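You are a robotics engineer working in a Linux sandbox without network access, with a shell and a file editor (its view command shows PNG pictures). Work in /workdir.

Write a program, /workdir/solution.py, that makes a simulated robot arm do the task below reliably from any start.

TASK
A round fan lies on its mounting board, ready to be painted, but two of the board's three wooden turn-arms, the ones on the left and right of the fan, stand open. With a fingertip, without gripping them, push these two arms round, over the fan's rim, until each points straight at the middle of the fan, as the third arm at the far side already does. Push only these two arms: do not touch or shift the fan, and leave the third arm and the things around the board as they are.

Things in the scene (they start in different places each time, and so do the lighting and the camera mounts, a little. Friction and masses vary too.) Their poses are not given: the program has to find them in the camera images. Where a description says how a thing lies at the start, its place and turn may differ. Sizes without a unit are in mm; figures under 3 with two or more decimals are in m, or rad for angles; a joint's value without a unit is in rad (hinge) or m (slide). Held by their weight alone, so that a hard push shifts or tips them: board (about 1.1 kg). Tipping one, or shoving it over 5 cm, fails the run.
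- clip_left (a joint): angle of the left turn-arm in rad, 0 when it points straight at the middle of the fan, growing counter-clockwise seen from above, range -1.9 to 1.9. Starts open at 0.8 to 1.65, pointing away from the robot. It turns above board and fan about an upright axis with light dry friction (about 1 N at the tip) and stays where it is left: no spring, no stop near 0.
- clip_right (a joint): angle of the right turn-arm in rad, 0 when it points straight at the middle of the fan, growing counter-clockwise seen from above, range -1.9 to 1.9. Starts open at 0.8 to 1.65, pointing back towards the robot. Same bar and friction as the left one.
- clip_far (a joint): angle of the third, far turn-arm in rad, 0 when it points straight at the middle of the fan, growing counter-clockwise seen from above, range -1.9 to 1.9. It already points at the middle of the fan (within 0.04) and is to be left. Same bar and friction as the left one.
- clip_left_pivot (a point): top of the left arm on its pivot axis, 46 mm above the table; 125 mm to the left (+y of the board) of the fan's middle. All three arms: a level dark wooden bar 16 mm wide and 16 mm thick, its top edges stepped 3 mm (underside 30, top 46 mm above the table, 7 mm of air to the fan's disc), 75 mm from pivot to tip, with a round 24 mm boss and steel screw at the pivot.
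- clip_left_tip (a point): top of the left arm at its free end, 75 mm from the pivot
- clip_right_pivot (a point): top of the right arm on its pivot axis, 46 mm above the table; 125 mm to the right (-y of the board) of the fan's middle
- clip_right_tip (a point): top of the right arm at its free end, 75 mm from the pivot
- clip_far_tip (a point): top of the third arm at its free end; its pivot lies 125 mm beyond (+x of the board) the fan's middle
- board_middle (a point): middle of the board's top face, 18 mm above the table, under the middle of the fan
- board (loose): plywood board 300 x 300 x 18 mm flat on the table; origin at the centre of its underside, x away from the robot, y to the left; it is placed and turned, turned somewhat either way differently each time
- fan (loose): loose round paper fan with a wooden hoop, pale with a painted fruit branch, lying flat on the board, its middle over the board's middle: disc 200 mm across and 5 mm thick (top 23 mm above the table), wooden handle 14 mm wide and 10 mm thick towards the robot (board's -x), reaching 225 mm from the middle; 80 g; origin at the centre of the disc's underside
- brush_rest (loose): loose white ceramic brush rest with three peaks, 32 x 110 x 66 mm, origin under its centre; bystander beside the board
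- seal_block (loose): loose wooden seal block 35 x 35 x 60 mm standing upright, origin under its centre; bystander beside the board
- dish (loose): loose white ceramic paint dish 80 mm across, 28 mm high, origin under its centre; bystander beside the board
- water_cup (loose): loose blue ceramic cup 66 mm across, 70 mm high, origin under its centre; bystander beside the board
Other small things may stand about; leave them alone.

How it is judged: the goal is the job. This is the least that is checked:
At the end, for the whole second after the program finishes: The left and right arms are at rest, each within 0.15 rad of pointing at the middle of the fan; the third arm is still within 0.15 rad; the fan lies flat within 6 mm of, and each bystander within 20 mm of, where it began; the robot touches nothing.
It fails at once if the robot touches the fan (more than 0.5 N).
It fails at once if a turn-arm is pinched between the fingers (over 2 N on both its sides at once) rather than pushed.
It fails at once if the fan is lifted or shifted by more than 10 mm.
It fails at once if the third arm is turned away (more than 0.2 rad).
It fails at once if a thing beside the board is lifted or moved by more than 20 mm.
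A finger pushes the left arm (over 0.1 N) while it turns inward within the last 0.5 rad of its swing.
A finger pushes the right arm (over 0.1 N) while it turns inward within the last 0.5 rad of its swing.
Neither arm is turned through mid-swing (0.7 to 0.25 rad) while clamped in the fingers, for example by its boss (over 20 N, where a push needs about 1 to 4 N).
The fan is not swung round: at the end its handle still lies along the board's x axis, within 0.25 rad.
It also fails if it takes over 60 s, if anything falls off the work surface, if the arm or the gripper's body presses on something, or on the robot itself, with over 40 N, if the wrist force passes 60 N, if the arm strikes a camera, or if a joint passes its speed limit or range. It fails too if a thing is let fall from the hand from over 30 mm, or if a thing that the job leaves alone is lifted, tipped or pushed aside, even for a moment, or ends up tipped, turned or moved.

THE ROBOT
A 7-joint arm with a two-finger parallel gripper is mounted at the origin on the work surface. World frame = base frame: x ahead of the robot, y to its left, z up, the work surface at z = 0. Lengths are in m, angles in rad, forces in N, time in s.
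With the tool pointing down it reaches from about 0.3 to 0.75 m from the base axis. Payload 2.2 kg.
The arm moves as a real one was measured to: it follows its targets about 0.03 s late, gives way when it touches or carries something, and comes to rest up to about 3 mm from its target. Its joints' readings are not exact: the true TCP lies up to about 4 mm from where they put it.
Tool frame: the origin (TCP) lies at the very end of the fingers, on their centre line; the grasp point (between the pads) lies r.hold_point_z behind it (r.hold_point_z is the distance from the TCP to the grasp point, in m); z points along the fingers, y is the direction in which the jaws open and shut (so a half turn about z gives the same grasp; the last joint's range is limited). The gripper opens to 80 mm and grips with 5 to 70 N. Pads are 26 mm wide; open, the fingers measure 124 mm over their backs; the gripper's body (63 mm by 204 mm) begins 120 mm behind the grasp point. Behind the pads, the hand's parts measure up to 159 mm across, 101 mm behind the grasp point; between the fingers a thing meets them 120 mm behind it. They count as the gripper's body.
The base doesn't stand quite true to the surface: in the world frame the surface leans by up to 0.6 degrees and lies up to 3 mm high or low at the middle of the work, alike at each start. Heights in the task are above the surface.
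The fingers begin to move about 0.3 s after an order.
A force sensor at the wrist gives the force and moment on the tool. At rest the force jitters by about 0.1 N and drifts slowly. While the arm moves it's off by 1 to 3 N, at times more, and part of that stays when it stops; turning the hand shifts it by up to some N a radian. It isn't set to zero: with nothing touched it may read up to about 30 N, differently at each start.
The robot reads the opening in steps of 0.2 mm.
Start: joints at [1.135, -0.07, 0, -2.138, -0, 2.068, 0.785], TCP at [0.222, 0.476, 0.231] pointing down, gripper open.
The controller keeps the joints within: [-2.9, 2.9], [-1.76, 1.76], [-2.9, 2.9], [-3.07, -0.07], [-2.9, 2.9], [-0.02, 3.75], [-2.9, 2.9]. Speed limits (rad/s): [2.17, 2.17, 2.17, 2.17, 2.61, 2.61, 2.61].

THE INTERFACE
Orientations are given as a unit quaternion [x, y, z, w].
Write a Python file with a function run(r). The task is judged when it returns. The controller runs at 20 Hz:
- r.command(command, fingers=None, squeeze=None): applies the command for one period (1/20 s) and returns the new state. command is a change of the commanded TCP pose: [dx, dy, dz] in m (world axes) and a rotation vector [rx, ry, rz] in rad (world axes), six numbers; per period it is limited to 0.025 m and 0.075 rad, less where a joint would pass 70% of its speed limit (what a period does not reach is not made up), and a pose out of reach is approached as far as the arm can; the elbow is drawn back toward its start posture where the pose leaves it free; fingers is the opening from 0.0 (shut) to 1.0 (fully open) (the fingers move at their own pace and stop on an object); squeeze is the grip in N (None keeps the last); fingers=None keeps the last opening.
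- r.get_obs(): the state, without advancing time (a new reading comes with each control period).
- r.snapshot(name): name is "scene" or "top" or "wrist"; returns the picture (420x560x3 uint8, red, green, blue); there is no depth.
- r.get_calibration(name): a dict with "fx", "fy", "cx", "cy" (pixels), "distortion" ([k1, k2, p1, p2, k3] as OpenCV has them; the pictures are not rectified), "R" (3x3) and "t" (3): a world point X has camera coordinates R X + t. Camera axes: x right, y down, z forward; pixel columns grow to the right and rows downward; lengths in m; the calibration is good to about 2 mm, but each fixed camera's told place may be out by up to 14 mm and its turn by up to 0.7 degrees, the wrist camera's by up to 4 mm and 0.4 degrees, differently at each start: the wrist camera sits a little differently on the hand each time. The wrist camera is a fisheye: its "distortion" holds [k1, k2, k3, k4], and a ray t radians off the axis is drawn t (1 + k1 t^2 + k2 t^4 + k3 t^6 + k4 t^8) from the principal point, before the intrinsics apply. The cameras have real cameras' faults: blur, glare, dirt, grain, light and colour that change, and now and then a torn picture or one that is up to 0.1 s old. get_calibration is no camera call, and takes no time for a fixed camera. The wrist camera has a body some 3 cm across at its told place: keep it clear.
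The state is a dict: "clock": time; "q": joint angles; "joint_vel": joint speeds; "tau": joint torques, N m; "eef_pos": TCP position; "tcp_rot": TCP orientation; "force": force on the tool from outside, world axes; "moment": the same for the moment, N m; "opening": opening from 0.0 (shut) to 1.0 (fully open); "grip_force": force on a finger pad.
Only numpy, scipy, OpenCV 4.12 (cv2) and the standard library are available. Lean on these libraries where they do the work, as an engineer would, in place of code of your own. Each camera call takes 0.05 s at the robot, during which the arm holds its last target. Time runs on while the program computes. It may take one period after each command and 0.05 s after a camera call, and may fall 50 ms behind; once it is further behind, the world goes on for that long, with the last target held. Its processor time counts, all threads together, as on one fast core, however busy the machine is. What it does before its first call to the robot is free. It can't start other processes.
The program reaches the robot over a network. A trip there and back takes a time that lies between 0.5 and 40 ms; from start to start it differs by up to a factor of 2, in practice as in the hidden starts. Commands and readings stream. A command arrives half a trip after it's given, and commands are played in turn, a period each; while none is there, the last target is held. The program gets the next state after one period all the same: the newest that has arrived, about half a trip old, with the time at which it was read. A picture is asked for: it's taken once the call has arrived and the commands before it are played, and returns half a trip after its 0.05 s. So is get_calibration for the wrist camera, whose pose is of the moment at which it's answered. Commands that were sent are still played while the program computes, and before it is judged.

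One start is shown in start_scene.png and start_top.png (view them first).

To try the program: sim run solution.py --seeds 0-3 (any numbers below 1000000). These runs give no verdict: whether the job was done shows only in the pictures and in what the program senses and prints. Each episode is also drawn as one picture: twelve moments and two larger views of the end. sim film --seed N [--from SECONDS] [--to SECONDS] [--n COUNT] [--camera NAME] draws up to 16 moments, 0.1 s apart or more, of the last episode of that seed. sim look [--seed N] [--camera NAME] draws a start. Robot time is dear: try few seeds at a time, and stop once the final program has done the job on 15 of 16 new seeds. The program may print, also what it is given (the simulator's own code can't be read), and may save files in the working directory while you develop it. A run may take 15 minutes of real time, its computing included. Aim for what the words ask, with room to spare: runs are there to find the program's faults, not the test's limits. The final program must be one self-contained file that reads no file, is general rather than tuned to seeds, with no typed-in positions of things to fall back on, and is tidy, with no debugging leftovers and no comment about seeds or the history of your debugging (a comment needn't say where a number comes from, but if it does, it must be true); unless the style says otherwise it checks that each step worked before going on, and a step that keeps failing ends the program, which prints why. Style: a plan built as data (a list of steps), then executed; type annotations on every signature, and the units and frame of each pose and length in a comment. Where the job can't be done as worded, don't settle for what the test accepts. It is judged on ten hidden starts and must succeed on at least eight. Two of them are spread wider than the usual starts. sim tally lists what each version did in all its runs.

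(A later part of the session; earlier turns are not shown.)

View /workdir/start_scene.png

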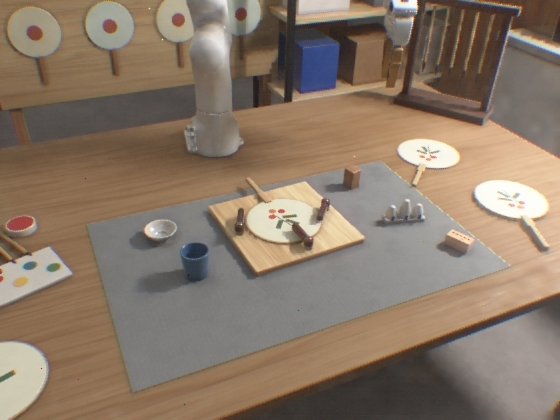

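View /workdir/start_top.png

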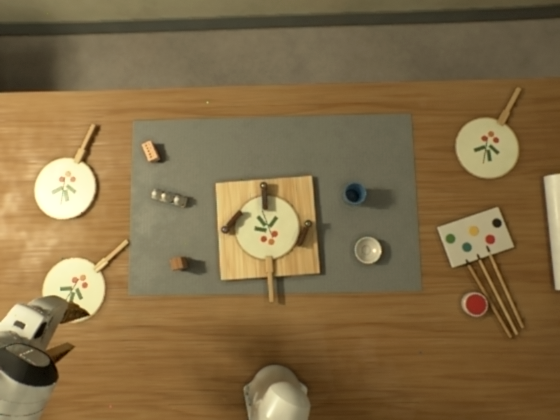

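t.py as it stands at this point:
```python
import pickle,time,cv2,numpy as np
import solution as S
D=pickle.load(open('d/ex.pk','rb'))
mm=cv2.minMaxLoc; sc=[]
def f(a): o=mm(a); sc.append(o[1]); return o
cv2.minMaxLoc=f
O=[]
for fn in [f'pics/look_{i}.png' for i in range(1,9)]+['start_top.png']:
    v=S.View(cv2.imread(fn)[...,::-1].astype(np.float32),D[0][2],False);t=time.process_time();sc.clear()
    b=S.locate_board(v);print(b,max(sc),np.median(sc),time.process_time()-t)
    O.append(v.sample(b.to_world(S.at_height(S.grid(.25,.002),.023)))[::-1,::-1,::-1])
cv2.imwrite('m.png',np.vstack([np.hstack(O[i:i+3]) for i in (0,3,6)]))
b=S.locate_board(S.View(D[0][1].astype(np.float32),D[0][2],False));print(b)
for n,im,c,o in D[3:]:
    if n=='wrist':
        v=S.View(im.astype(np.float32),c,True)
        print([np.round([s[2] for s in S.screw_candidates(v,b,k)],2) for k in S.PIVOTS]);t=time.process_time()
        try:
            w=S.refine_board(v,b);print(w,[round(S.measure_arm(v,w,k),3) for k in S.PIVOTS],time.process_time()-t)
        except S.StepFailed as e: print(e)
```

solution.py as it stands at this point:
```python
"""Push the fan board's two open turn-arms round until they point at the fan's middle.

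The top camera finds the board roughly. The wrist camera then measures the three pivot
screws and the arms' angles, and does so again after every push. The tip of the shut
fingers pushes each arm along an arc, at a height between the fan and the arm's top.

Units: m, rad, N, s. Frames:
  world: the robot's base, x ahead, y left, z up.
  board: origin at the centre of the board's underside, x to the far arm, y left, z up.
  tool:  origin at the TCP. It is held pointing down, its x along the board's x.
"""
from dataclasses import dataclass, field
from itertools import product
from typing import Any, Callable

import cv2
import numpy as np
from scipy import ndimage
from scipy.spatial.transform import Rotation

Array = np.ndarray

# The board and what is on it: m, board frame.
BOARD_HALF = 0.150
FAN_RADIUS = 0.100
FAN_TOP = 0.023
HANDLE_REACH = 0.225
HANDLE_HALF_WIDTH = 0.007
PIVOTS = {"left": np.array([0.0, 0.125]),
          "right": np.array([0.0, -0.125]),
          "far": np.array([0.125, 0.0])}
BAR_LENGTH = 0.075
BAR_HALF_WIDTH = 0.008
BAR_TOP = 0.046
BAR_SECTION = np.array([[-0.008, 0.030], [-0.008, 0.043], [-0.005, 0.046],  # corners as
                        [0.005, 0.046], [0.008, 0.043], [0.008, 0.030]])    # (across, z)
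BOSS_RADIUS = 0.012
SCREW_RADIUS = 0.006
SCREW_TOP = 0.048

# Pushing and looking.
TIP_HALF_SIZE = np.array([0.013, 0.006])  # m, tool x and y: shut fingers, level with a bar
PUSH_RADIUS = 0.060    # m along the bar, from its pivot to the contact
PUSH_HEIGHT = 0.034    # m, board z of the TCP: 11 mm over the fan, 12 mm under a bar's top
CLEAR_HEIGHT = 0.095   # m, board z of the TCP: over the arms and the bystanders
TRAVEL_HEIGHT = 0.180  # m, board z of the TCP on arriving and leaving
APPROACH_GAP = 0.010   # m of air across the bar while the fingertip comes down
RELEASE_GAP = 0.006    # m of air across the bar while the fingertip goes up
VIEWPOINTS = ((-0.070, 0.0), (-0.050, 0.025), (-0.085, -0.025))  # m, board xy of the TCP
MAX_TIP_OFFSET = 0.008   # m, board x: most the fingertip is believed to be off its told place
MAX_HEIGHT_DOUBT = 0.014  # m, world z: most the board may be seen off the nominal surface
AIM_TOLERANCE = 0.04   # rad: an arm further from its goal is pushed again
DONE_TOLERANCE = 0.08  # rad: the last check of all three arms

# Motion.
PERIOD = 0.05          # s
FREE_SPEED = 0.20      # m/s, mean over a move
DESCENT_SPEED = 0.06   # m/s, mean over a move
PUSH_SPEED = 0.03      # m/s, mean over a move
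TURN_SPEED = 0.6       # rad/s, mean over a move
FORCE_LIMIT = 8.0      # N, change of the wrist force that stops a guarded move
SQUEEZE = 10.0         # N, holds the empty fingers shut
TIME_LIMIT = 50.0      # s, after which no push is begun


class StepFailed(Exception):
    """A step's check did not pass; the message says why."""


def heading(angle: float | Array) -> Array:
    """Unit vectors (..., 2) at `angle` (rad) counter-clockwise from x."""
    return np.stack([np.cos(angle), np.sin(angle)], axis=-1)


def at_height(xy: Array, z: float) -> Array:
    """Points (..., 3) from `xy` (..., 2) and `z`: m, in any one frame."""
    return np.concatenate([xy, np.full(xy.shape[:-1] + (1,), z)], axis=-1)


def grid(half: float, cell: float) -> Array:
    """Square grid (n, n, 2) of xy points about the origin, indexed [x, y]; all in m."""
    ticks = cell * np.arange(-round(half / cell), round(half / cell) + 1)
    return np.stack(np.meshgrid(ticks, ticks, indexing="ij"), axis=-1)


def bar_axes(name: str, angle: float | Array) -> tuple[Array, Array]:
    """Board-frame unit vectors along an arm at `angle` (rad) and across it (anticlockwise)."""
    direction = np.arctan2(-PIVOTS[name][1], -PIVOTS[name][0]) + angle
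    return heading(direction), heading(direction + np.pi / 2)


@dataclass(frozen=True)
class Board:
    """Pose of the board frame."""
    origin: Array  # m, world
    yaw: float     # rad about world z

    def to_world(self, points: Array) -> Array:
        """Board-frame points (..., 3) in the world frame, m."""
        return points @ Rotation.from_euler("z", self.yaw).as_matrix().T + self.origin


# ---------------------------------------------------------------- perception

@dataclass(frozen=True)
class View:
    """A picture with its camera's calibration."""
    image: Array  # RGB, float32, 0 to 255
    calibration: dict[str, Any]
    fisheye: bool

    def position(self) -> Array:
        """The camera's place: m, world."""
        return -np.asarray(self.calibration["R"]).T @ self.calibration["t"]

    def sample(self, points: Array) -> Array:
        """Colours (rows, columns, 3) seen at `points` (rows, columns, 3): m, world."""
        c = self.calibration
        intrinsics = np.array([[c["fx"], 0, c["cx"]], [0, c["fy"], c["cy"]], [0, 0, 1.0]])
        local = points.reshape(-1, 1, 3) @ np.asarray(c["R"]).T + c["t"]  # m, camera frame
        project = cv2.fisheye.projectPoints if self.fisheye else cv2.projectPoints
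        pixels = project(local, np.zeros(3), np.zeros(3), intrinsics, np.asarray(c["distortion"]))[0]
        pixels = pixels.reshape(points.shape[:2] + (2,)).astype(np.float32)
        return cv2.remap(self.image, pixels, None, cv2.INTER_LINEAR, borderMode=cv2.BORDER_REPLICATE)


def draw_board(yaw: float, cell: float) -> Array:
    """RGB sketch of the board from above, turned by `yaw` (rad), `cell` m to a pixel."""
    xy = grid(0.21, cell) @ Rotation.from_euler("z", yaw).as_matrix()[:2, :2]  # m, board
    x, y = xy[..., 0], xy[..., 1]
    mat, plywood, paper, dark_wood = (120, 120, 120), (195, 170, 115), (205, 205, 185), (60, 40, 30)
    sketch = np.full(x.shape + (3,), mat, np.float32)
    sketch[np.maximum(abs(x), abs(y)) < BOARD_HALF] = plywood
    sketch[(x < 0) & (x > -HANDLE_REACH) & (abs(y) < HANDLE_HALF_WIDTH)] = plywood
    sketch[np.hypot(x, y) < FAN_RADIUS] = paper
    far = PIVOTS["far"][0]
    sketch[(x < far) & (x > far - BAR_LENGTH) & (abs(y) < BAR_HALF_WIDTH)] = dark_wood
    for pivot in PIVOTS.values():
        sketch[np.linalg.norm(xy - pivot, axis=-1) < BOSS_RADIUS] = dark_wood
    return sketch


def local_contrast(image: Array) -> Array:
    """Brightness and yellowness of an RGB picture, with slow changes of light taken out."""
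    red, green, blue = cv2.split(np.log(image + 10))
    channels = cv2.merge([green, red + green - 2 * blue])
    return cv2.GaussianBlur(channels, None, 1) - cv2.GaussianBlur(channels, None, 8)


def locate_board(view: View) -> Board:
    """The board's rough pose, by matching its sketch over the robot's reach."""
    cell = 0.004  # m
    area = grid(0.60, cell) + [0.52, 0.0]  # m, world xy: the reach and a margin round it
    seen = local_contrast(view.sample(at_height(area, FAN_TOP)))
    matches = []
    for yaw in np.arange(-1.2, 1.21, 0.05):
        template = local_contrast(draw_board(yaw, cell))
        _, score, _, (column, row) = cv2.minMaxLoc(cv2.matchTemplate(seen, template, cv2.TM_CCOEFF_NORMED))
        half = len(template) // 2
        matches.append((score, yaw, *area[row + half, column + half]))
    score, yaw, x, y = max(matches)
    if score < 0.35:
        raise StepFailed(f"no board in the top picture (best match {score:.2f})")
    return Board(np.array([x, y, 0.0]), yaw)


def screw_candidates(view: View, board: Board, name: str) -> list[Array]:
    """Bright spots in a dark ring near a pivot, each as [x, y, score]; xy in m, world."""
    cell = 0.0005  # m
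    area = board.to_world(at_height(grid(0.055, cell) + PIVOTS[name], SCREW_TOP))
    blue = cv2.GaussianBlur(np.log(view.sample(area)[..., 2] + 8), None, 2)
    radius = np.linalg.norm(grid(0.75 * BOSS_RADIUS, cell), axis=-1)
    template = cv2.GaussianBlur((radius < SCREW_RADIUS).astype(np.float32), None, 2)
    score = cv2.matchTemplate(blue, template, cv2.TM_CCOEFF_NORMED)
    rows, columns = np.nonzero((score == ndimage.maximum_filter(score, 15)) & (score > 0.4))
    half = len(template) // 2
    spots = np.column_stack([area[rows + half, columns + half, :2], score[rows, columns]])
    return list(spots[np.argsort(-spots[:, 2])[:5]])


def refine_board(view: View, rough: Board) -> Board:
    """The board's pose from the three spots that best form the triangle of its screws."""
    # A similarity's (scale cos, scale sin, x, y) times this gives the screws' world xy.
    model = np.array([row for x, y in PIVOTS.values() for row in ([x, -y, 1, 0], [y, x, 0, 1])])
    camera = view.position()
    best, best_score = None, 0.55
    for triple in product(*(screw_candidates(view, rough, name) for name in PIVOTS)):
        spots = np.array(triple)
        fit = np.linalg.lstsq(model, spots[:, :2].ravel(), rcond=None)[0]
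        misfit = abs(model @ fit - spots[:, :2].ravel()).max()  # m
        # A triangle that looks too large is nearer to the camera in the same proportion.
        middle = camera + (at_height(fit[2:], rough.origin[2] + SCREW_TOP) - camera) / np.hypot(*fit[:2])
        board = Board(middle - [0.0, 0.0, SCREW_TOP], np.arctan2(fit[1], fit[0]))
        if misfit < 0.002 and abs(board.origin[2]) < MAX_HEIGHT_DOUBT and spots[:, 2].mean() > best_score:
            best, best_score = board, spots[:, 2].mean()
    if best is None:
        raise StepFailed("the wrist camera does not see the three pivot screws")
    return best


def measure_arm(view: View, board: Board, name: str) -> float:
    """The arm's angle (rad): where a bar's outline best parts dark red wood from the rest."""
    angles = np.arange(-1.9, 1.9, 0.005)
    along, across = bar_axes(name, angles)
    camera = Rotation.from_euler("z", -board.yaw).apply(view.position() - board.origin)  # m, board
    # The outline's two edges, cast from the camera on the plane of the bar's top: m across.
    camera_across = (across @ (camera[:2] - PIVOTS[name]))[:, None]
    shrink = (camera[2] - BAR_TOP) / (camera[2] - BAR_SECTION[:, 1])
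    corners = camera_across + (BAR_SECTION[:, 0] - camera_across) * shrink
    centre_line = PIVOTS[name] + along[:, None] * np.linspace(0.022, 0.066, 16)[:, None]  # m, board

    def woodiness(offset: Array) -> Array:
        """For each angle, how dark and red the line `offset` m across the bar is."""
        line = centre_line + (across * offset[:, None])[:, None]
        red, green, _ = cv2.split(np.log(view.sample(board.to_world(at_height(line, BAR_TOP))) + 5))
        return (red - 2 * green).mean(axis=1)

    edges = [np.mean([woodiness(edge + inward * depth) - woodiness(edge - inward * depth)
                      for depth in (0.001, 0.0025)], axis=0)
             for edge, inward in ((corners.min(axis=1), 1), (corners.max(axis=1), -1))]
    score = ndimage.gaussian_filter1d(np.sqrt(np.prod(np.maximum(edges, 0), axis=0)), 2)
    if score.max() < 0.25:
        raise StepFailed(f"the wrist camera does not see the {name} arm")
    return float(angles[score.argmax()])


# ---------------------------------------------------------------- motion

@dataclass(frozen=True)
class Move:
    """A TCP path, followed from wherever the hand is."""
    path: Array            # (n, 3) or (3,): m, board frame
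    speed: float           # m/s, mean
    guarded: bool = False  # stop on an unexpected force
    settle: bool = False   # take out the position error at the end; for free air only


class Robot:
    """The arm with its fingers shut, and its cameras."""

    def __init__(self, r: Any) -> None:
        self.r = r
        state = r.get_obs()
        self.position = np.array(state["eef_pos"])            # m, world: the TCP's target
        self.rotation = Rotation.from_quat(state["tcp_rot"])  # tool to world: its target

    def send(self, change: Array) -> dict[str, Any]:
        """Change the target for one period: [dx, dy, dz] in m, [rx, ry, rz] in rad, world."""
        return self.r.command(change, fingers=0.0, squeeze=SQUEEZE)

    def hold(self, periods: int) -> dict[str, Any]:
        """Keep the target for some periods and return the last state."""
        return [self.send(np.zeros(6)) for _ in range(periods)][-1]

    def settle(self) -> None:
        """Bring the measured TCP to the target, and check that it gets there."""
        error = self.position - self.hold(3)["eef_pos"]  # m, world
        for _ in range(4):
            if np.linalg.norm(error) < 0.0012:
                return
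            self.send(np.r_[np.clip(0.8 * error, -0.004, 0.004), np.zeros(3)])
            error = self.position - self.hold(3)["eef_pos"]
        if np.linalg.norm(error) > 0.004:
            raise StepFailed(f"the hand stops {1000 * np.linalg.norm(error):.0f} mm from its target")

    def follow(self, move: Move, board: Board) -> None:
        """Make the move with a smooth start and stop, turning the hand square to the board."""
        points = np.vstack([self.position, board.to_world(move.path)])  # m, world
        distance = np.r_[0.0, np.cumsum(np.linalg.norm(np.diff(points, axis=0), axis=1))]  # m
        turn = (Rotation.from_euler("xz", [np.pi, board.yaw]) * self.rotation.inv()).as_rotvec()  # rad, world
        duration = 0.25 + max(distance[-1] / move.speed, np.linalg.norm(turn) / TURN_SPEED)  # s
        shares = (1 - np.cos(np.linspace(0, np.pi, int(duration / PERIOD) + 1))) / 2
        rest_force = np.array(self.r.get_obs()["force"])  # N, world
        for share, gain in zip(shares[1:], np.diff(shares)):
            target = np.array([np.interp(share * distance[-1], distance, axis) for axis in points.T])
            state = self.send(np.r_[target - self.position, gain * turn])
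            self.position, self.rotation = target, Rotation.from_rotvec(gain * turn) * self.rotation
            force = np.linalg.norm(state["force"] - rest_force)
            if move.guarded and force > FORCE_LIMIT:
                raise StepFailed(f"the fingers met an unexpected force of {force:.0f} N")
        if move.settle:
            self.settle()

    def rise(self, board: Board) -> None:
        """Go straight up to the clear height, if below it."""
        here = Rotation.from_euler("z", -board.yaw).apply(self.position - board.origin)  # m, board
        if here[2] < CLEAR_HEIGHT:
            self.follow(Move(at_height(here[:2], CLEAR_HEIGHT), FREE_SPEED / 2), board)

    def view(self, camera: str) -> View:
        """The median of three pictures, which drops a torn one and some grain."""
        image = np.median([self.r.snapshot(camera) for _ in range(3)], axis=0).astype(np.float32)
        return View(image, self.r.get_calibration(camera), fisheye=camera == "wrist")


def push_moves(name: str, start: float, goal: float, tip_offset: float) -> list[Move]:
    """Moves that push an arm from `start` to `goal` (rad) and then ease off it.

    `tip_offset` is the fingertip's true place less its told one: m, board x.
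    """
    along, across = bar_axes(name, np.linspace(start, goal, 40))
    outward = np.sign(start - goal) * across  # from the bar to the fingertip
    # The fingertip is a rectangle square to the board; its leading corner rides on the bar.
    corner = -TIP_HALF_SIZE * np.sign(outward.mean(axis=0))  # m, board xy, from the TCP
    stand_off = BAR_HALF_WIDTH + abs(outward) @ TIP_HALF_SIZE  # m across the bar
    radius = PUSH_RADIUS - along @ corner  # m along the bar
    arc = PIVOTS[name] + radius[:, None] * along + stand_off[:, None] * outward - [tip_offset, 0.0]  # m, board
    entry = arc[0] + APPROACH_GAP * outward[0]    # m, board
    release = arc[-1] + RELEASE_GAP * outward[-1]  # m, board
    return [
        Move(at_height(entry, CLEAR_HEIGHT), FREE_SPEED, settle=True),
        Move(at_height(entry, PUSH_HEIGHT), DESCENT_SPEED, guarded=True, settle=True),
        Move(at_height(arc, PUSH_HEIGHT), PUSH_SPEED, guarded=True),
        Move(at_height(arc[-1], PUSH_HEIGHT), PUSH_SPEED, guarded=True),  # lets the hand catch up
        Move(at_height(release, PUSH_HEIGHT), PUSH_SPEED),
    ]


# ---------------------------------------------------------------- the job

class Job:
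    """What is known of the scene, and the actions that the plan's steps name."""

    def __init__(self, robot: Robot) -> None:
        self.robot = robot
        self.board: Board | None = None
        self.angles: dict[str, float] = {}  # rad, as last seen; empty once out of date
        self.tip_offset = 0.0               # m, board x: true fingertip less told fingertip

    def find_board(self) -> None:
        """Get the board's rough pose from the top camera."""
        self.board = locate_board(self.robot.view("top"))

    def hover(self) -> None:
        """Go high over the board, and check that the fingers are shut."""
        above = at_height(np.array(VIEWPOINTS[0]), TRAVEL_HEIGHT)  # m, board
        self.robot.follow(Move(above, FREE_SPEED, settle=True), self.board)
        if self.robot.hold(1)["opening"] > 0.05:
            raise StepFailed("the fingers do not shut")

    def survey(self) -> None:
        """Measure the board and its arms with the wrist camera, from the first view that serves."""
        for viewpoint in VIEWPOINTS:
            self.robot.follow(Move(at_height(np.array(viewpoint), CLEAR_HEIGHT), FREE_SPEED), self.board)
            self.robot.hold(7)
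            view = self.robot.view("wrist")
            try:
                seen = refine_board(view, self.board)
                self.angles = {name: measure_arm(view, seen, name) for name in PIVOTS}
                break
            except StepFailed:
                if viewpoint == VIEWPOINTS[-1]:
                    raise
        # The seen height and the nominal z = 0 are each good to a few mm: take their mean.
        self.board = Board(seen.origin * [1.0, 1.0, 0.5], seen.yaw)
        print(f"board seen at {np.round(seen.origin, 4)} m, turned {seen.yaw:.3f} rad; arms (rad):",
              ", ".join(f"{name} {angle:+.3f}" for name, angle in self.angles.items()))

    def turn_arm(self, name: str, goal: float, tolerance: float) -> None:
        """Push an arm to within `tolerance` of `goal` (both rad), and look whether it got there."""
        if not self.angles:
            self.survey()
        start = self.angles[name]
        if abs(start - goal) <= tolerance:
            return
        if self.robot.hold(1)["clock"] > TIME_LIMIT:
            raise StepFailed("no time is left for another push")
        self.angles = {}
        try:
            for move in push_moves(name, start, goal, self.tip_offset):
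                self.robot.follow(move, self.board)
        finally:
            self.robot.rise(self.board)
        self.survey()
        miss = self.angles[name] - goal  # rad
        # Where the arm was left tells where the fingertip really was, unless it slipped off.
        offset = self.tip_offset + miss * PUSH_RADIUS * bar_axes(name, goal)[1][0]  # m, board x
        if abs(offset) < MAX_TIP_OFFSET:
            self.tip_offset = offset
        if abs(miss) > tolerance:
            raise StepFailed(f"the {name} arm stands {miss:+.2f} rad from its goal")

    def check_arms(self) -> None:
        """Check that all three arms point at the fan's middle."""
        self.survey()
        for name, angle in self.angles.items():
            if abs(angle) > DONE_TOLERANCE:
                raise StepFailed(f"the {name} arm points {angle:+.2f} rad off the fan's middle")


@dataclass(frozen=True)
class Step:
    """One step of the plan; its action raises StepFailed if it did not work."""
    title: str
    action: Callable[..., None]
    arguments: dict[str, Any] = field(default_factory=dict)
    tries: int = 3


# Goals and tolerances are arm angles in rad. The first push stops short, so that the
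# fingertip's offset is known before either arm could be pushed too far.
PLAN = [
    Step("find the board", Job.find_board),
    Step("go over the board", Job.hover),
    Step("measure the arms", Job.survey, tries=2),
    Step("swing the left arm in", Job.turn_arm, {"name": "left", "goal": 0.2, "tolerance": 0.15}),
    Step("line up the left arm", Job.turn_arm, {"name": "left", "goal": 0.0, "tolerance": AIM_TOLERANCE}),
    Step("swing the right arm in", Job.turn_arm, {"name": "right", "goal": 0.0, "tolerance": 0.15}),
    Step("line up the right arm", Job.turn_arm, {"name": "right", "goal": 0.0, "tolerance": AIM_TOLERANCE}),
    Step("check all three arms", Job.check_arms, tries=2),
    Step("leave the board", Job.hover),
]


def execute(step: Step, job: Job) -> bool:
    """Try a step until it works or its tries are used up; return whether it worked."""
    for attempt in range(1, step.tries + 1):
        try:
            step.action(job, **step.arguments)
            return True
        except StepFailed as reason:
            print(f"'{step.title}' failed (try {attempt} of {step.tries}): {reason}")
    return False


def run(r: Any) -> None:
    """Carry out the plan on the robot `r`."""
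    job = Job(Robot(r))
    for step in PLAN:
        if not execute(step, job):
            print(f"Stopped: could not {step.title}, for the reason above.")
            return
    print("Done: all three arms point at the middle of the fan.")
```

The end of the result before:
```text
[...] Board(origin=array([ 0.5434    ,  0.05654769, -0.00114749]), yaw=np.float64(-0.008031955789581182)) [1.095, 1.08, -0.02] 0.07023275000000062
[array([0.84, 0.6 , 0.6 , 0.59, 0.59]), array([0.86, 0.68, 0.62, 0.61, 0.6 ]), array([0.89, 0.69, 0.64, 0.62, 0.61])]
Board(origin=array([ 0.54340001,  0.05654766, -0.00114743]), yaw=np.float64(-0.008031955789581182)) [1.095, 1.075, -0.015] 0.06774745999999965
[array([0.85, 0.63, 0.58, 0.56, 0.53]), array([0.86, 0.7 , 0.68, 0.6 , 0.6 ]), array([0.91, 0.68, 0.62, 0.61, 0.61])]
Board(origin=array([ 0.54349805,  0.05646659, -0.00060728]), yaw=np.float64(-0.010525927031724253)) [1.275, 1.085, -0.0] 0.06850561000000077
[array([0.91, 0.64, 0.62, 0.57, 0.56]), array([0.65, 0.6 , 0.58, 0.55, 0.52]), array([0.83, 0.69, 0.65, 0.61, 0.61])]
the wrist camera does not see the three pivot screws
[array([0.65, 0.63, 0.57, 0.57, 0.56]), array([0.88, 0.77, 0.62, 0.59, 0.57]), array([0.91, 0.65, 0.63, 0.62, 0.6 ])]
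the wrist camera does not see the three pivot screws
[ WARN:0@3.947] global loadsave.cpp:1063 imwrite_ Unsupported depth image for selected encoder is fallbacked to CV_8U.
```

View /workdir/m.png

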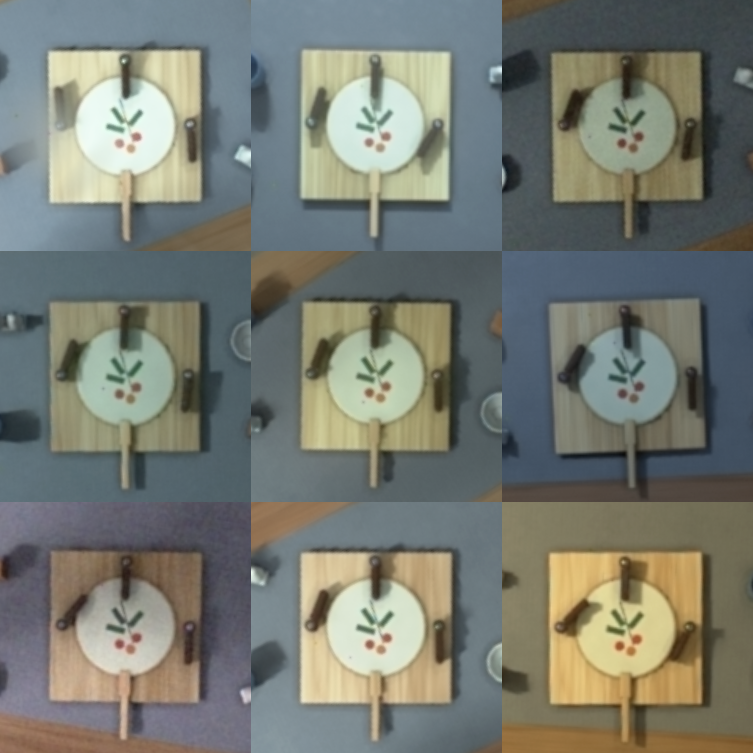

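```bash
cd /workdir; cat > t2.py <<'E'
import pickle,time,cv2,numpy as np
import solution as S
D=pickle.load(open('d/ex.pk','rb'))
b=S.Board(np.array([.536,.068,0]),0.)
R=[]
for i in (6,9):
    n,im,c,o=D[i];v=S.View(im.astype(np.float32),c,True);w=S.refine_board(v,b)
    a=v.sample(w.to_world(S.at_height(S.grid(.15,.0007),.046)))[::-1,::-1]
    r,g,bl=cv2.split(np.log(a+5))
    N=lambda x:cv2.cvtColor(cv2.normalize(x,None,0,255,cv2.NORM_MINMAX),cv2.COLOR_GRAY2BGR)
    R.append(np.hstack([255*(a[...,::-1]/128)**.6,N(r-2*g),N(r-g),N(r-g+.3*(bl-g))]))
    print(a[170,20:80:3].astype(int).tolist())
cv2.imwrite('m.png',np.vstack(R).clip(0,255).astype(np.uint8))
E
python3 t2.py
```

View /workdir/m.png

```text
[[54, 51, 44], [90, 83, 67], [82, 73, 53], [80, 71, 51], [73, 63, 43], [66, 55, 36], [66, 54, 39], [15, 4, 0], [21, 10, 5], [25, 15, 9], [26, 16, 9], [18, 9, 4], [8, 0, 0], [21, 12, 3], [20, 10, 0], [21, 11, 0], [21, 11, 0], [16, 7, 0], [14, 6, 0], [13, 3, 0]]
[[28, 28, 32], [29, 28, 25], [83, 78, 63], [82, 74, 53], [77, 68, 48], [70, 60, 41], [67, 57, 40], [39, 29, 18], [18, 9, 5], [22, 12, 8], [24, 15, 10], [22, 14, 9], [2, 0, 0], [19, 9, 2], [23, 13, 4], [14, 6, 0], [15, 6, 0], [14, 5, 0], [18, 10, 0], [11, 3, 0]]
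```

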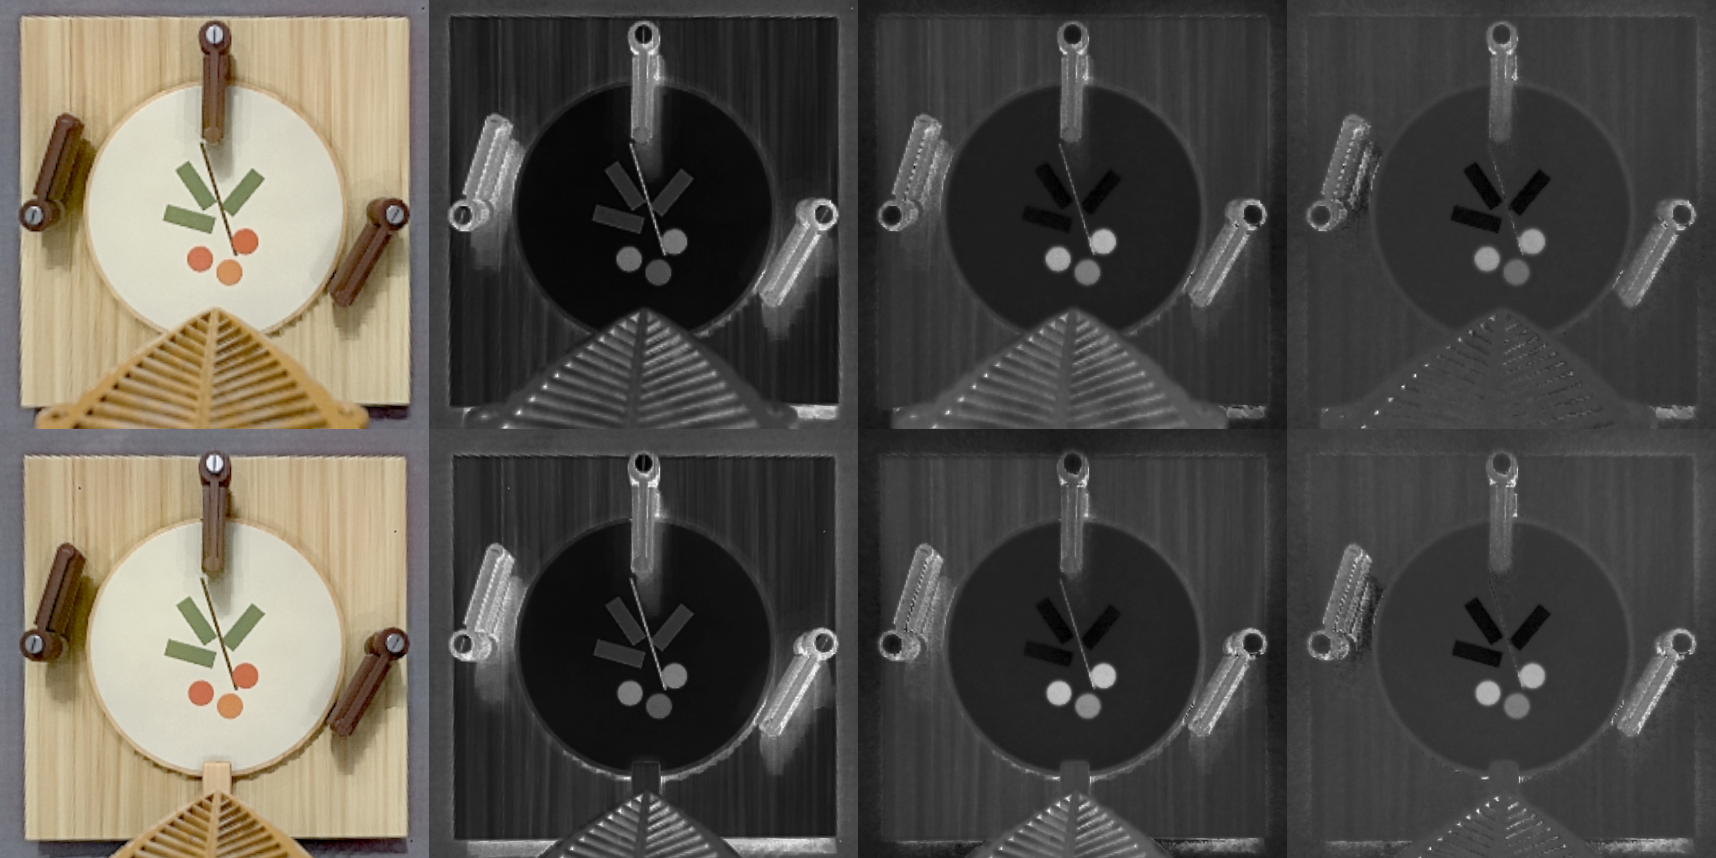

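```bash
cd /workdir; python3 - <<'E'
s=open('solution.py').read()
s=s.replace('''how dark and red the line `offset` m across the bar is."""''','''how red-brown the line `offset` m across the bar is; shadows are olive."""''')
s=s.replace('''red, green, _ = cv2.split(np.log(view.sample(board.to_world(at_height(line, BAR_TOP))) + 5))
        return (red - 2 * green).mean(axis=1)''','''red, green, blue = cv2.split(np.log(view.sample(board.to_world(at_height(line, BAR_TOP))) + 8))
        return (red - 1.5 * green + 0.4 * blue).mean(axis=1)''')
s=s.replace("for depth in (0.001, 0.0025)]","for depth in (0.001, 0.002, 0.0035, 0.005)]")
s=s.replace("np.sqrt(np.prod(np.maximum(edges, 0), axis=0))","np.mean(edges, axis=0)").replace("score.max() < 0.25","score.max() < 0.08").replace("None, 0.55","None, 0.65")
open('solution.py','w').write(s)
E
python3 t.py 2>&1| tail -14 | grep Board
cat > rec.txt <<'E'

import pickle
_run=run
def run(r):
    V=[];L=[]
    ov=Robot.view; os_=Robot.send
    def view(s,c):
        v=ov(s,c);V.append((c,v.image.astype(np.uint8),v.calibration,r.get_obs()));return v
    def send(s,c):
        o=os_(s,c);L.append(np.r_[o['clock'],s.position,o['eef_pos'],o['force'],o['grip_force']]);return o
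    Robot.view=view;Robot.send=send
    try:_run(r)
    finally:
        k='%08d'%(int(V[0][1].sum())%10**8);print(k)
        pickle.dump((V,np.array(L)),open(f'd/r{k}.pk','wb'))
E
cat solution.py rec.txt > dev.py
```

```text
Board(origin=array([ 0.54360274,  0.05720135, -0.0022099 ]), yaw=np.float64(-0.007042137108311413)) [1.265, 1.075, -0.015] 0.11919734000000037
Board(origin=array([ 0.54339999,  0.05654776, -0.00114704]), yaw=np.float64(-0.008031955789581182)) [1.265, 1.06, -0.02] 0.11932933000000023
Board(origin=array([ 0.5434    ,  0.05654769, -0.00114749]), yaw=np.float64(-0.008031955789581182)) [1.26, 1.055, -0.02] 0.11964362999999967
Board(origin=array([ 0.54340001,  0.05654766, -0.00114743]), yaw=np.float64(-0.008031955789581182)) [1.125, 1.055, -0.02] 0.11534301000000013
Board(origin=array([ 0.54349805,  0.05646659, -0.00060728]), yaw=np.float64(-0.010525927031724253)) [1.265, 1.06, -0.02] 0.12087554000000011
```

```bash
cd /workdir; cat > t3.py <<'E'
import pickle,time,cv2,numpy as np
import solution as S
np.set_printoptions(linewidth=200,precision=2,suppress=True)
D=pickle.load(open('d/ex.pk','rb'))
b=S.Board(np.array([.536,.068,0]),0.)
n,im,c,o=D[6];v=S.View(im.astype(np.float32),c,True);w=S.refine_board(v,b)
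O=[]
for nm,an in (('left',1.265),('right',1.06),('far',-.02)):
    al,ac=S.bar_axes(nm,an)
    g=S.grid(.05,.0002)+[.04,0]
    a=v.sample(w.to_world(S.at_height(S.PIVOTS[nm]+g[...,:1]*al+g[...,1:]*ac,.046)))
    if nm=='left':
        p=a[160:380,150:400:5].mean(0);print(np.c_[np.arange(-20,30),p]) 
    a=(255*(a[...,::-1]/100)**.6).clip(0,255).astype(np.uint8).copy()
    cv2.rectangle(a,(210,50),(290,425),(0,255,0));O.append(a)
cv2.imwrite('m.png',np.hstack(O))
E
python3 t3.py
```

View /workdir/m.png

```text
[[-20.    28.14  18.58   4.77]
 [-19.    23.76  14.17   3.83]
 [-18.    21.59  11.92   3.63]
 [-17.    20.69  11.06   3.19]
 [-16.    18.68   9.26   2.54]
 [-15.    18.65   9.43   2.56]
 [-14.    23.29  13.82   2.78]
 [-13.    23.7   14.13   1.34]
 [-12.    21.26  11.65   0.15]
 [-11.    20.59  10.76   0.02]
 [-10.    19.41   9.37   0.03]
 [ -9.    19.18   8.82   0.46]
 [ -8.    21.26  10.8    1.99]
 [ -7.    21.67  11.17   2.57]
 [ -6.    20.11   9.64   1.64]
 [ -5.    15.03   5.65   0.62]
 [ -4.     8.49   1.93   0.33]
 [ -3.    15.79   7.35   3.5 ]
 [ -2.    26.59  15.74   9.35]
 [ -1.    28.31  17.    10.8 ]
 [  0.    27.78  16.13  10.31]
 [  1.    27.35  15.59   9.92]
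 [  2.    26.11  14.46   8.78]
 [  3.    23.82  12.3    6.36]
 [  4.    21.01   9.69   3.5 ]
 [  5.    18.5    7.41   1.5 ]
 [  6.    30.12  19.31  10.95]
 [  7.    58.51  47.94  34.72]
 [  8.    71.07  60.59  44.15]
 [  9.    69.5   58.99  40.58]
 [ 10.    68.22  57.52  37.98]
 [ 11.    68.06  57.09  37.13]
 [ 12.    70.58  59.53  39.27]
 [ 13.    74.44  63.34  42.88]
 [ 14.    76.02  64.94  44.34]
 [ 15.    76.84  65.86  45.2 ]
 [ 16.    78.47  67.77  47.09]
 [ 17.    80.06  69.78  49.31]
 [ 18.    79.9   70.08  50.29]
 [ 19.    77.94  68.55  49.84]
 [ 20.    74.04  65.31  48.16]
 [ 21.    70.    62.17  46.64]
 [ 22.    66.36  59.4   45.44]
 [ 23.    62.66  56.49  44.2 ]
 [ 24.    59.24  53.81  43.26]
 [ 25.    55.87  51.14  42.32]
 [ 26.    52.62  48.58  41.59]
 [ 27.    49.4   46.05  40.89]
 [ 28.    45.84  43.22  39.83]
 [ 29.    41.79  40.03  38.36]]
```

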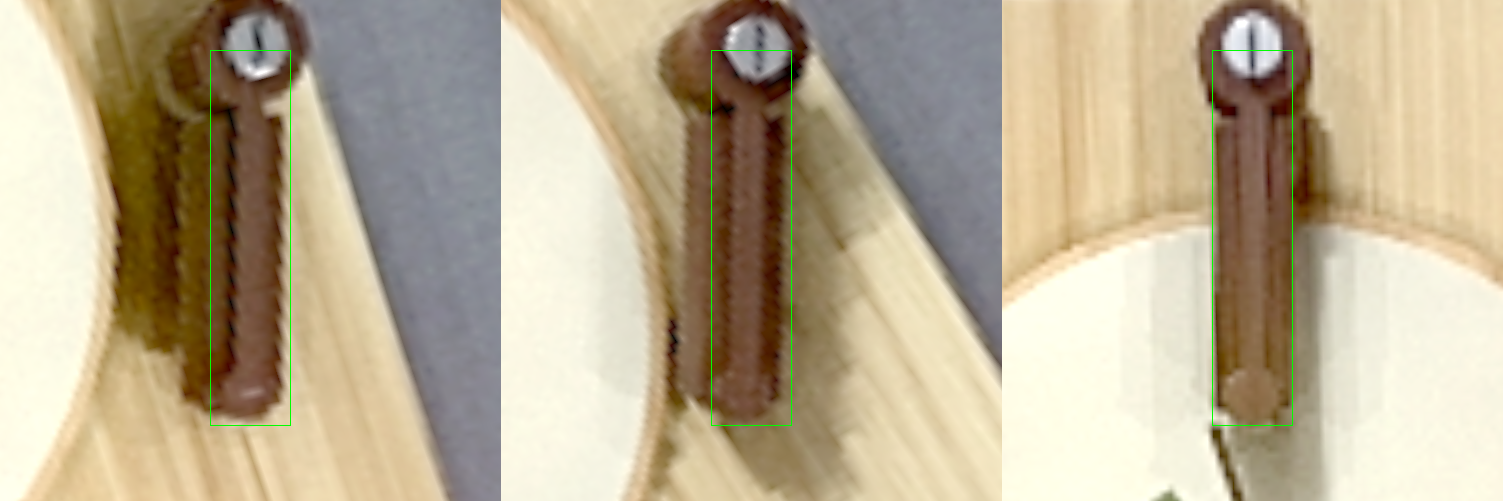

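```bash
cd /workdir; python3 - <<'E'
s=open('solution.py').read()
a=s.index('def measure_arm');b=s.index('# ------',a)
s=s[:a]+'''def measure_arm(view: View, board: Board, name: str) -> float:
    """The arm's angle (rad): where a bar's outline best parts red-brown wood from the rest."""
    half, cell = 0.085, 0.001  # m
    patch = view.sample(board.to_world(at_height(grid(half, cell) + PIVOTS[name], BAR_TOP)))
    red, green, blue = cv2.split(np.log(cv2.GaussianBlur(patch, None, 1.2) + 0.25 * np.median(patch) + 1))
    woodiness = red - 1.6 * green + 0.5 * blue  # a shadow may be as dark as a bar, but is olive

    angles = np.arange(-1.9, 1.9, 0.005)
    along, across = bar_axes(name, angles)
    camera = board.from_world(view.position())  # m, board
    # The bar's section, cast from the camera on the plane of the bar's top: m across the bar.
    camera_across = (across @ (camera[:2] - PIVOTS[name]))[:, None]
    shrink = (camera[2] - BAR_TOP) / (camera[2] - BAR_SECTION[:, 1])
    corners = camera_across + (BAR_SECTION[:, 0] - camera_across) * shrink
    low, high = corners.min(axis=1), corners.max(axis=1)
    centre_line = along[:, None] * np.linspace(0.030, 0.068, 20)[:, None]  # m, board, from the pivot

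    def strip(first: Array, last: Array) -> Array:
        """For each angle, the mean woodiness from `first` to `last` m across the bar."""
        lines = centre_line + (np.linspace(first, last, 12)[..., None] * across)[:, :, None]
        indices = np.moveaxis((lines + half) / cell, -1, 0)
        return ndimage.map_coordinates(woodiness, indices, order=1).mean(axis=(0, 2))

    margin = 0.007  # m across the bar
    score = strip(low, high) - (strip(low - margin, low) + strip(high, high + margin)) / 2
    if score.max() < 0.05:
        raise StepFailed(f"the wrist camera does not see the {name} arm")
    return float(angles[score.argmax()])


'''+s[b:]
s=s.replace('''.as_matrix().T + self.origin
''','''.as_matrix().T + self.origin

    def from_world(self, points: Array) -> Array:
        """World-frame points (..., 3) in the board frame, m."""
        return (points - self.origin) @ Rotation.from_euler("z", self.yaw).as_matrix()
''')
s=s.replace('Rotation.from_euler("z", -board.yaw).apply(self.position - board.origin)','board.from_world(self.position)')
open('solution.py','w').write(s)
E
python3 t.py 2>&1| tail -14 | grep Board; cat solution.py rec.txt > dev.py; sim run dev.py --seeds 1-2
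```

```text
Board(origin=array([ 0.54360274,  0.05720135, -0.0022099 ]), yaw=np.float64(-0.007042137108311413)) [1.275, 1.055, -0.01] 0.10022485999999997
Board(origin=array([ 0.54339999,  0.05654776, -0.00114704]), yaw=np.float64(-0.008031955789581182)) [1.26, 1.055, -0.01] 0.10126787000000004
Board(origin=array([ 0.5434    ,  0.05654769, -0.00114749]), yaw=np.float64(-0.008031955789581182)) [1.255, 1.06, -0.01] 0.09803030999999951
Board(origin=array([ 0.54340001,  0.05654766, -0.00114743]), yaw=np.float64(-0.008031955789581182)) [1.255, 1.055, -0.01] 0.10073886999999981
Board(origin=array([ 0.54349805,  0.05646659, -0.00060728]), yaw=np.float64(-0.010525927031724253)) [1.245, 1.055, -0.005] 0.10283509000000013
seed 1: ran (32.05 s, 0.87 s of it while the program computed)
  peaks (forces smoothed over 0.04 s; joint_speed as a share of its limit): {'wrist_N': 2.02, 'joint_speed': 0.4}
  printed:
    board seen at [ 0.5437  0.056  -0.0007] m, turned -0.008 rad; arms (rad): left +1.245, right +1.055, far -0.000
    board seen at [ 0.5435  0.0561 -0.0006] m, turned -0.007 rad; arms (rad): left +0.190, right +1.060, far +0.010
    board seen at [ 0.5436  0.0562 -0.0006] m, turned -0.009 rad; arms (rad): left -0.025, right +1.045, far -0.000
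    board seen at [ 0.5435  0.0562 -0.0006] m, turned -0.009 rad; arms (rad): left -0.025, right +0.025, far +0.005
    board seen at [ 5.433e-01  5.630e-02 -5.000e-04] m, turned -0.008 rad; arms (rad): left -0.020, right +0.025, far +0.005
    Done: all three arms point at the middle of the fan.
    92704972
seed 2: ran (39.5 s, 1.11 s of it while the program computed)
  peaks (forces smoothed over 0.04 s; joint_speed as a share of its limit): {'wrist_N': 2.01, 'joint_speed': 0.43}
  printed:
    board seen at [ 0.5479 -0.0492 -0.0021] m, turned -0.351 rad; arms (rad): left +1.230, right +1.390, far -0.025
    board seen at [ 0.5478 -0.0491 -0.0016] m, turned -0.353 rad; arms (rad): left +0.170, right +1.395, far -0.025
    board seen at [ 0.5479 -0.049  -0.0015] m, turned -0.352 rad; arms (rad): left -0.000, right +1.385, far -0.020
    board seen at [ 0.5478 -0.0491 -0.0019] m, turned -0.353 rad; arms (rad): left +0.005, right +0.045, far -0.025
    board seen at [ 0.548  -0.049  -0.0017] m, turned -0.352 rad; arms (rad): left +0.005, right -0.000, far -0.020
    board seen at [ 0.5478 -0.049  -0.002 ] m, turned -0.353 rad; arms (rad): left +0.005, right -0.005, far -0.025
    Done: all three arms point at the middle of the fan.
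    66392459
seed 1 drawn, picture: /workdir/pics/film_3_1.png
seed 2 drawn, picture: /workdir/pics/film_3_2.png
2 run
```

View /workdir/pics/film_3_2.png

```bash
cd /workdir; cat > a.py <<'E'
import pickle,numpy as np
np.set_printoptions(linewidth=200,precision=1,suppress=True,threshold=100000)
V,L=pickle.load(open('d/r66392459.pk','rb'))
M=L[L[:,3]<.06][::4]
print(np.c_[M[:,0],M[:,1:4]*1e3,(M[:,4:7]-M[:,1:4])*1e3,M[:,7:]])
E
python3 a.py; sim film --seed 2 --from 7.5 --to 13 --n 12 --camera wrist
```

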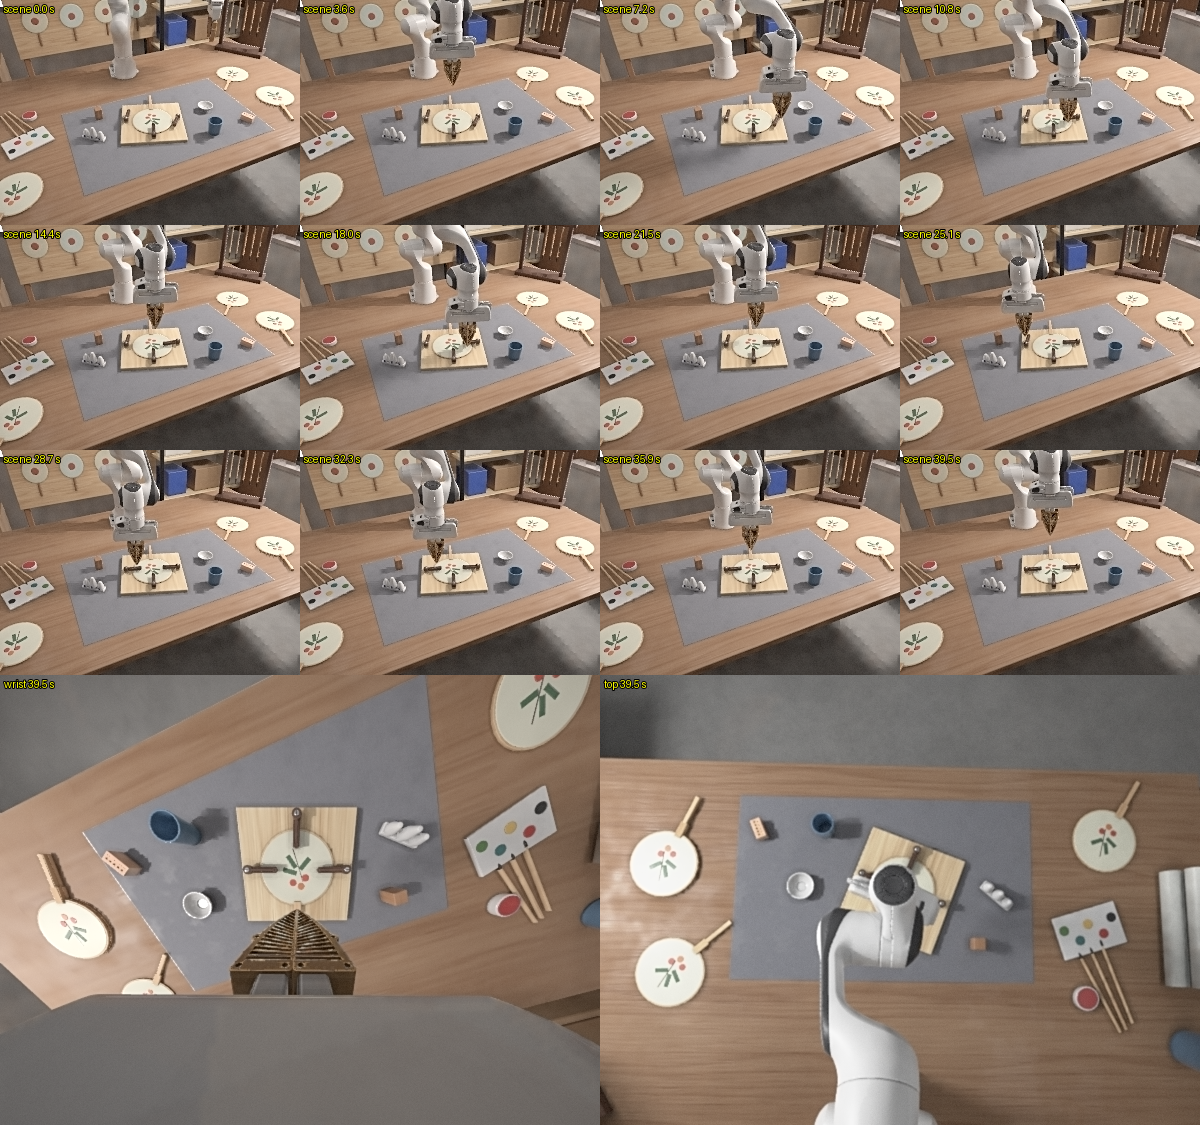

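```text
[[   7.6  662.8   45.    57.7   -1.4    0.3    1.1   -1.9   -3.2   -9.5    0. ]
 [   7.8  662.8   45.    44.    -1.3    0.3    0.5   -2.5   -3.   -10.3    0. ]
 [   8.   662.8   45.    35.1   -1.1    0.3    0.5   -1.8   -3.6  -10.     0. ]
 [   8.2  662.8   45.    32.9   -0.9    0.3    0.5   -1.7   -3.3   -9.6    0. ]
 [   8.4  662.6   44.8   32.9   -0.7    0.4    0.5   -1.9   -3.    -9.9    0. ]
 [   8.6  661.4   43.2   32.9   -0.1    0.4    0.    -1.6   -3.3  -10.3    0. ]
 [   8.8  658.9   40.2   32.9   -0.1    0.4    0.2   -1.7   -3.3  -10.4    0. ]
 [   9.   655.5   35.8   32.9    0.5    1.     0.3   -0.9   -2.1  -10.3    0.5]
 [   9.2  651.3   30.2   32.9    0.7    1.2    0.3   -0.9   -2.8  -10.3    0.6]
 [   9.4  645.8   24.5   32.9    0.7    1.2    0.4   -0.9   -1.8   -9.8    0.6]
 [   9.6  639.1   19.3   32.9    0.9    1.1    0.4   -0.6   -2.4   -9.9    0.6]
 [   9.8  631.8   15.    32.9    0.9    1.     0.5   -0.7   -2.4  -10.1    0.6]
 [  10.   624.3   11.9   32.9    1.     1.     0.5   -0.7   -2.9   -9.6    0.6]
 [  10.2  617.3   10.1   32.9    1.     0.8    0.5   -0.5   -2.8  -10.     0.6]
 [  10.4  611.4    9.2   32.9    0.9    0.8    0.6   -0.7   -3.   -10.     0.6]
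 [  10.6  607.1    8.9   32.9    0.8    0.7    0.5   -0.7   -3.   -10.2    0.5]
 [  10.8  604.6    8.8   32.9    0.7    0.6    0.5   -0.4   -3.   -10.     0.5]
 [  11.   604.     8.8   32.9    0.6    0.6    0.5   -0.7   -3.1  -10.1    0.5]
 [  11.2  604.     8.8   32.9    0.6    0.6    0.5   -0.6   -3.2  -10.     0.5]
 [  11.4  607.     8.4   32.9   -1.6    0.4    0.9   -2.2   -3.6  -10.2    0. ]
 [  11.6  609.9    7.9   32.9   -0.7    0.2    0.5   -1.7   -3.4  -10.5    0. ]
 [  11.8  609.9    7.9   40.9    0.3    0.4   -2.4   -1.5   -3.   -10.7    0. ]
 [  15.8  613.7    6.5   58.    -1.4    0.3    1.2   -1.9   -2.8   -9.6    0. ]
 [  16.   613.7    6.5   44.2   -1.3    0.3    0.6   -1.6   -3.4   -9.9    0. ]
 [  16.2  613.7    6.5   35.3   -1.1    0.3    0.6   -1.6   -3.6  -10.2    0. ]
 [  16.4  613.7    6.5   33.2   -0.9    0.3    0.6   -1.5   -3.1  -10.     0. ]
 [  16.6  613.1    6.6   33.2   -0.4    0.2    0.5   -1.6   -3.1  -10.1    0. ]
 [  16.8  608.8    7.4   33.2    0.2   -0.3   -0.1   -2.    -3.5  -10.     0. ]
 [  17.   602.     8.4   33.2    0.8    0.     0.5   -0.1   -3.4  -10.7    0.6]
 [  17.2  596.1    9.2   33.2    0.8   -0.1    0.5   -0.7   -3.   -10.6    0.6]
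 [  17.4  593.7    9.7   33.2    0.5   -0.1    0.5   -0.9   -3.2  -10.4    0.5]
 [  17.6  593.7    9.7   33.2    0.5   -0.1    0.5   -0.7   -3.3  -10.3    0.5]
 [  17.8  595.5    9.1   33.2   -1.1    0.5    0.6   -1.7   -3.1  -10.4    0. ]
 [  18.   599.1    7.7   33.2   -1.     0.9    0.9   -1.6   -3.7   -9.8    0. ]
 [  18.2  599.4    7.6   37.7    0.     0.7   -2.    -1.3   -3.1  -10.8    0. ]
 [  18.4  599.4    7.6   55.3    0.5    0.7   -0.6   -1.8   -3.1   -9.7    0. ]
 [  23.7  431.5 -152.9   47.4   -1.5    0.     1.2   -1.8   -3.3   -9.7    0. ]
 [  23.9  431.5 -152.9   37.    -1.3   -0.     1.    -1.7   -3.1   -9.8    0. ]
 [  24.1  431.5 -152.9   33.2   -1.1   -0.1    0.8   -1.8   -3.   -10.     0. ]
 [  24.3  431.5 -152.9   33.2   -0.9    0.     0.8   -1.8   -3.1   -9.8    0. ]
 [  24.5  431.5 -152.9   33.2   -0.8    0.3    0.5   -1.6   -3.4   -9.8    0. ]
 [  24.7  432.2 -151.8   33.2   -1.     0.2    0.5   -1.7   -3.7  -10.     0. ]
 [  24.9  433.6 -149.4   33.2   -1.     0.2    0.6   -1.5   -3.5   -9.9    0. ]
 [  25.1  435.8 -145.7   33.2   -0.9    0.2    0.5   -1.9   -3.5  -10.4    0. ]
 [  25.3  438.4 -140.6   33.2   -0.9   -0.1    0.4   -2.4   -3.8  -10.6    0.5]
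 [  25.5  441.8 -134.7   33.2   -1.5   -0.8    0.3   -3.7   -4.4   -9.1    0.6]
 [  25.7  446.5 -128.5   33.2   -1.3   -0.2    0.2   -3.2   -4.    -9.     0.7]
 [  25.9  452.4 -122.6   33.2   -1.5   -0.2    0.2   -3.    -3.8   -9.5    0.7]
 [  26.1  459.4 -117.4   33.2   -1.5    0.     0.2   -3.3   -3.8   -9.3    0.7]
 [  26.3  467.1 -113.1   33.2   -1.6    0.2    0.2   -3.7   -3.3  -10.1    0.7]
 [  26.5  475.  -110.2   33.2   -1.6    0.3    0.1   -3.5   -2.9   -9.5    0.7]
 [  26.7  482.7 -108.4   33.2   -1.5    0.5    0.    -3.2   -2.9   -9.7    0.7]
 [  26.9  489.8 -107.7   33.2   -1.5    0.6   -0.    -3.1   -2.9   -9.7    0.7]
 [  27.1  495.8 -107.7   33.2   -1.4    0.6   -0.    -3.2   -2.5  -10.2    0.6]
 [  27.3  500.4 -108.2   33.2   -1.3    0.7   -0.1   -3.2   -2.5  -10.1    0.6]
 [  27.5  503.6 -108.7   33.2   -1.2    0.7   -0.1   -2.7   -2.7  -10.1    0.6]
 [  27.7  505.2 -109.    33.2   -1.     0.8   -0.1   -2.7   -2.4   -9.9    0.6]
 [  27.9  505.4 -109.1   33.2   -1.     0.8   -0.1   -2.7   -2.4   -9.7    0.6]
 [  28.1  505.2 -109.    33.2   -0.8    0.7   -0.1   -2.8   -2.4   -9.9    0.5]
 [  28.3  501.5 -107.7   33.2    1.2   -0.2   -0.8   -1.6   -3.6  -10.1    0. ]
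 [  28.5  499.8 -107.    33.8    0.2    0.3   -0.4   -1.9   -2.9  -10.4    0. ]
 [  28.7  499.8 -107.    45.4    1.4   -0.    -2.8   -1.1   -3.3  -11.1    0. ]
 [  32.3  495.6 -106.5   54.1   -0.8   -0.2    0.6   -1.5   -3.4  -10.2    0. ]
 [  32.5  495.6 -106.5   41.3   -0.6   -0.3    0.3   -2.2   -2.9  -10.2    0. ]
 [  32.7  495.6 -106.5   34.    -0.4   -0.3    0.1   -1.7   -3.5  -10.4    0. ]
 [  32.9  495.6 -106.5   33.    -0.2   -0.3    0.1   -1.7   -3.1   -9.7    0. ]
 [  33.1  497.1 -106.9   33.    -1.3    0.     0.3   -2.2   -3.2   -9.8    0. ]
 [  33.3  502.4 -108.6   33.    -0.5   -0.2    0.4   -1.9   -3.4   -9.8    0. ]
 [  33.5  507.  -109.9   33.    -1.2    0.1   -0.1   -2.9   -3.   -10.2    0.6]
 [  33.7  507.8 -110.    33.    -1.1    0.1   -0.2   -3.    -2.8   -9.9    0.5]
 [  33.9  507.5 -109.9   33.    -0.9    0.    -0.2   -3.2   -3.    -9.9    0.5]
 [  34.1  503.9 -108.6   33.     1.1   -0.4   -0.8   -1.1   -3.2   -9.9    0. ]
 [  34.3  502.1 -107.9   33.6    0.1   -0.1   -0.4   -1.7   -3.3  -10.5    0. ]
 [  34.5  502.1 -107.9   45.2    1.3   -0.5   -2.8   -1.6   -3.8  -11.2    0. ]]
picture: /workdir/pics/part_0_2.png
```

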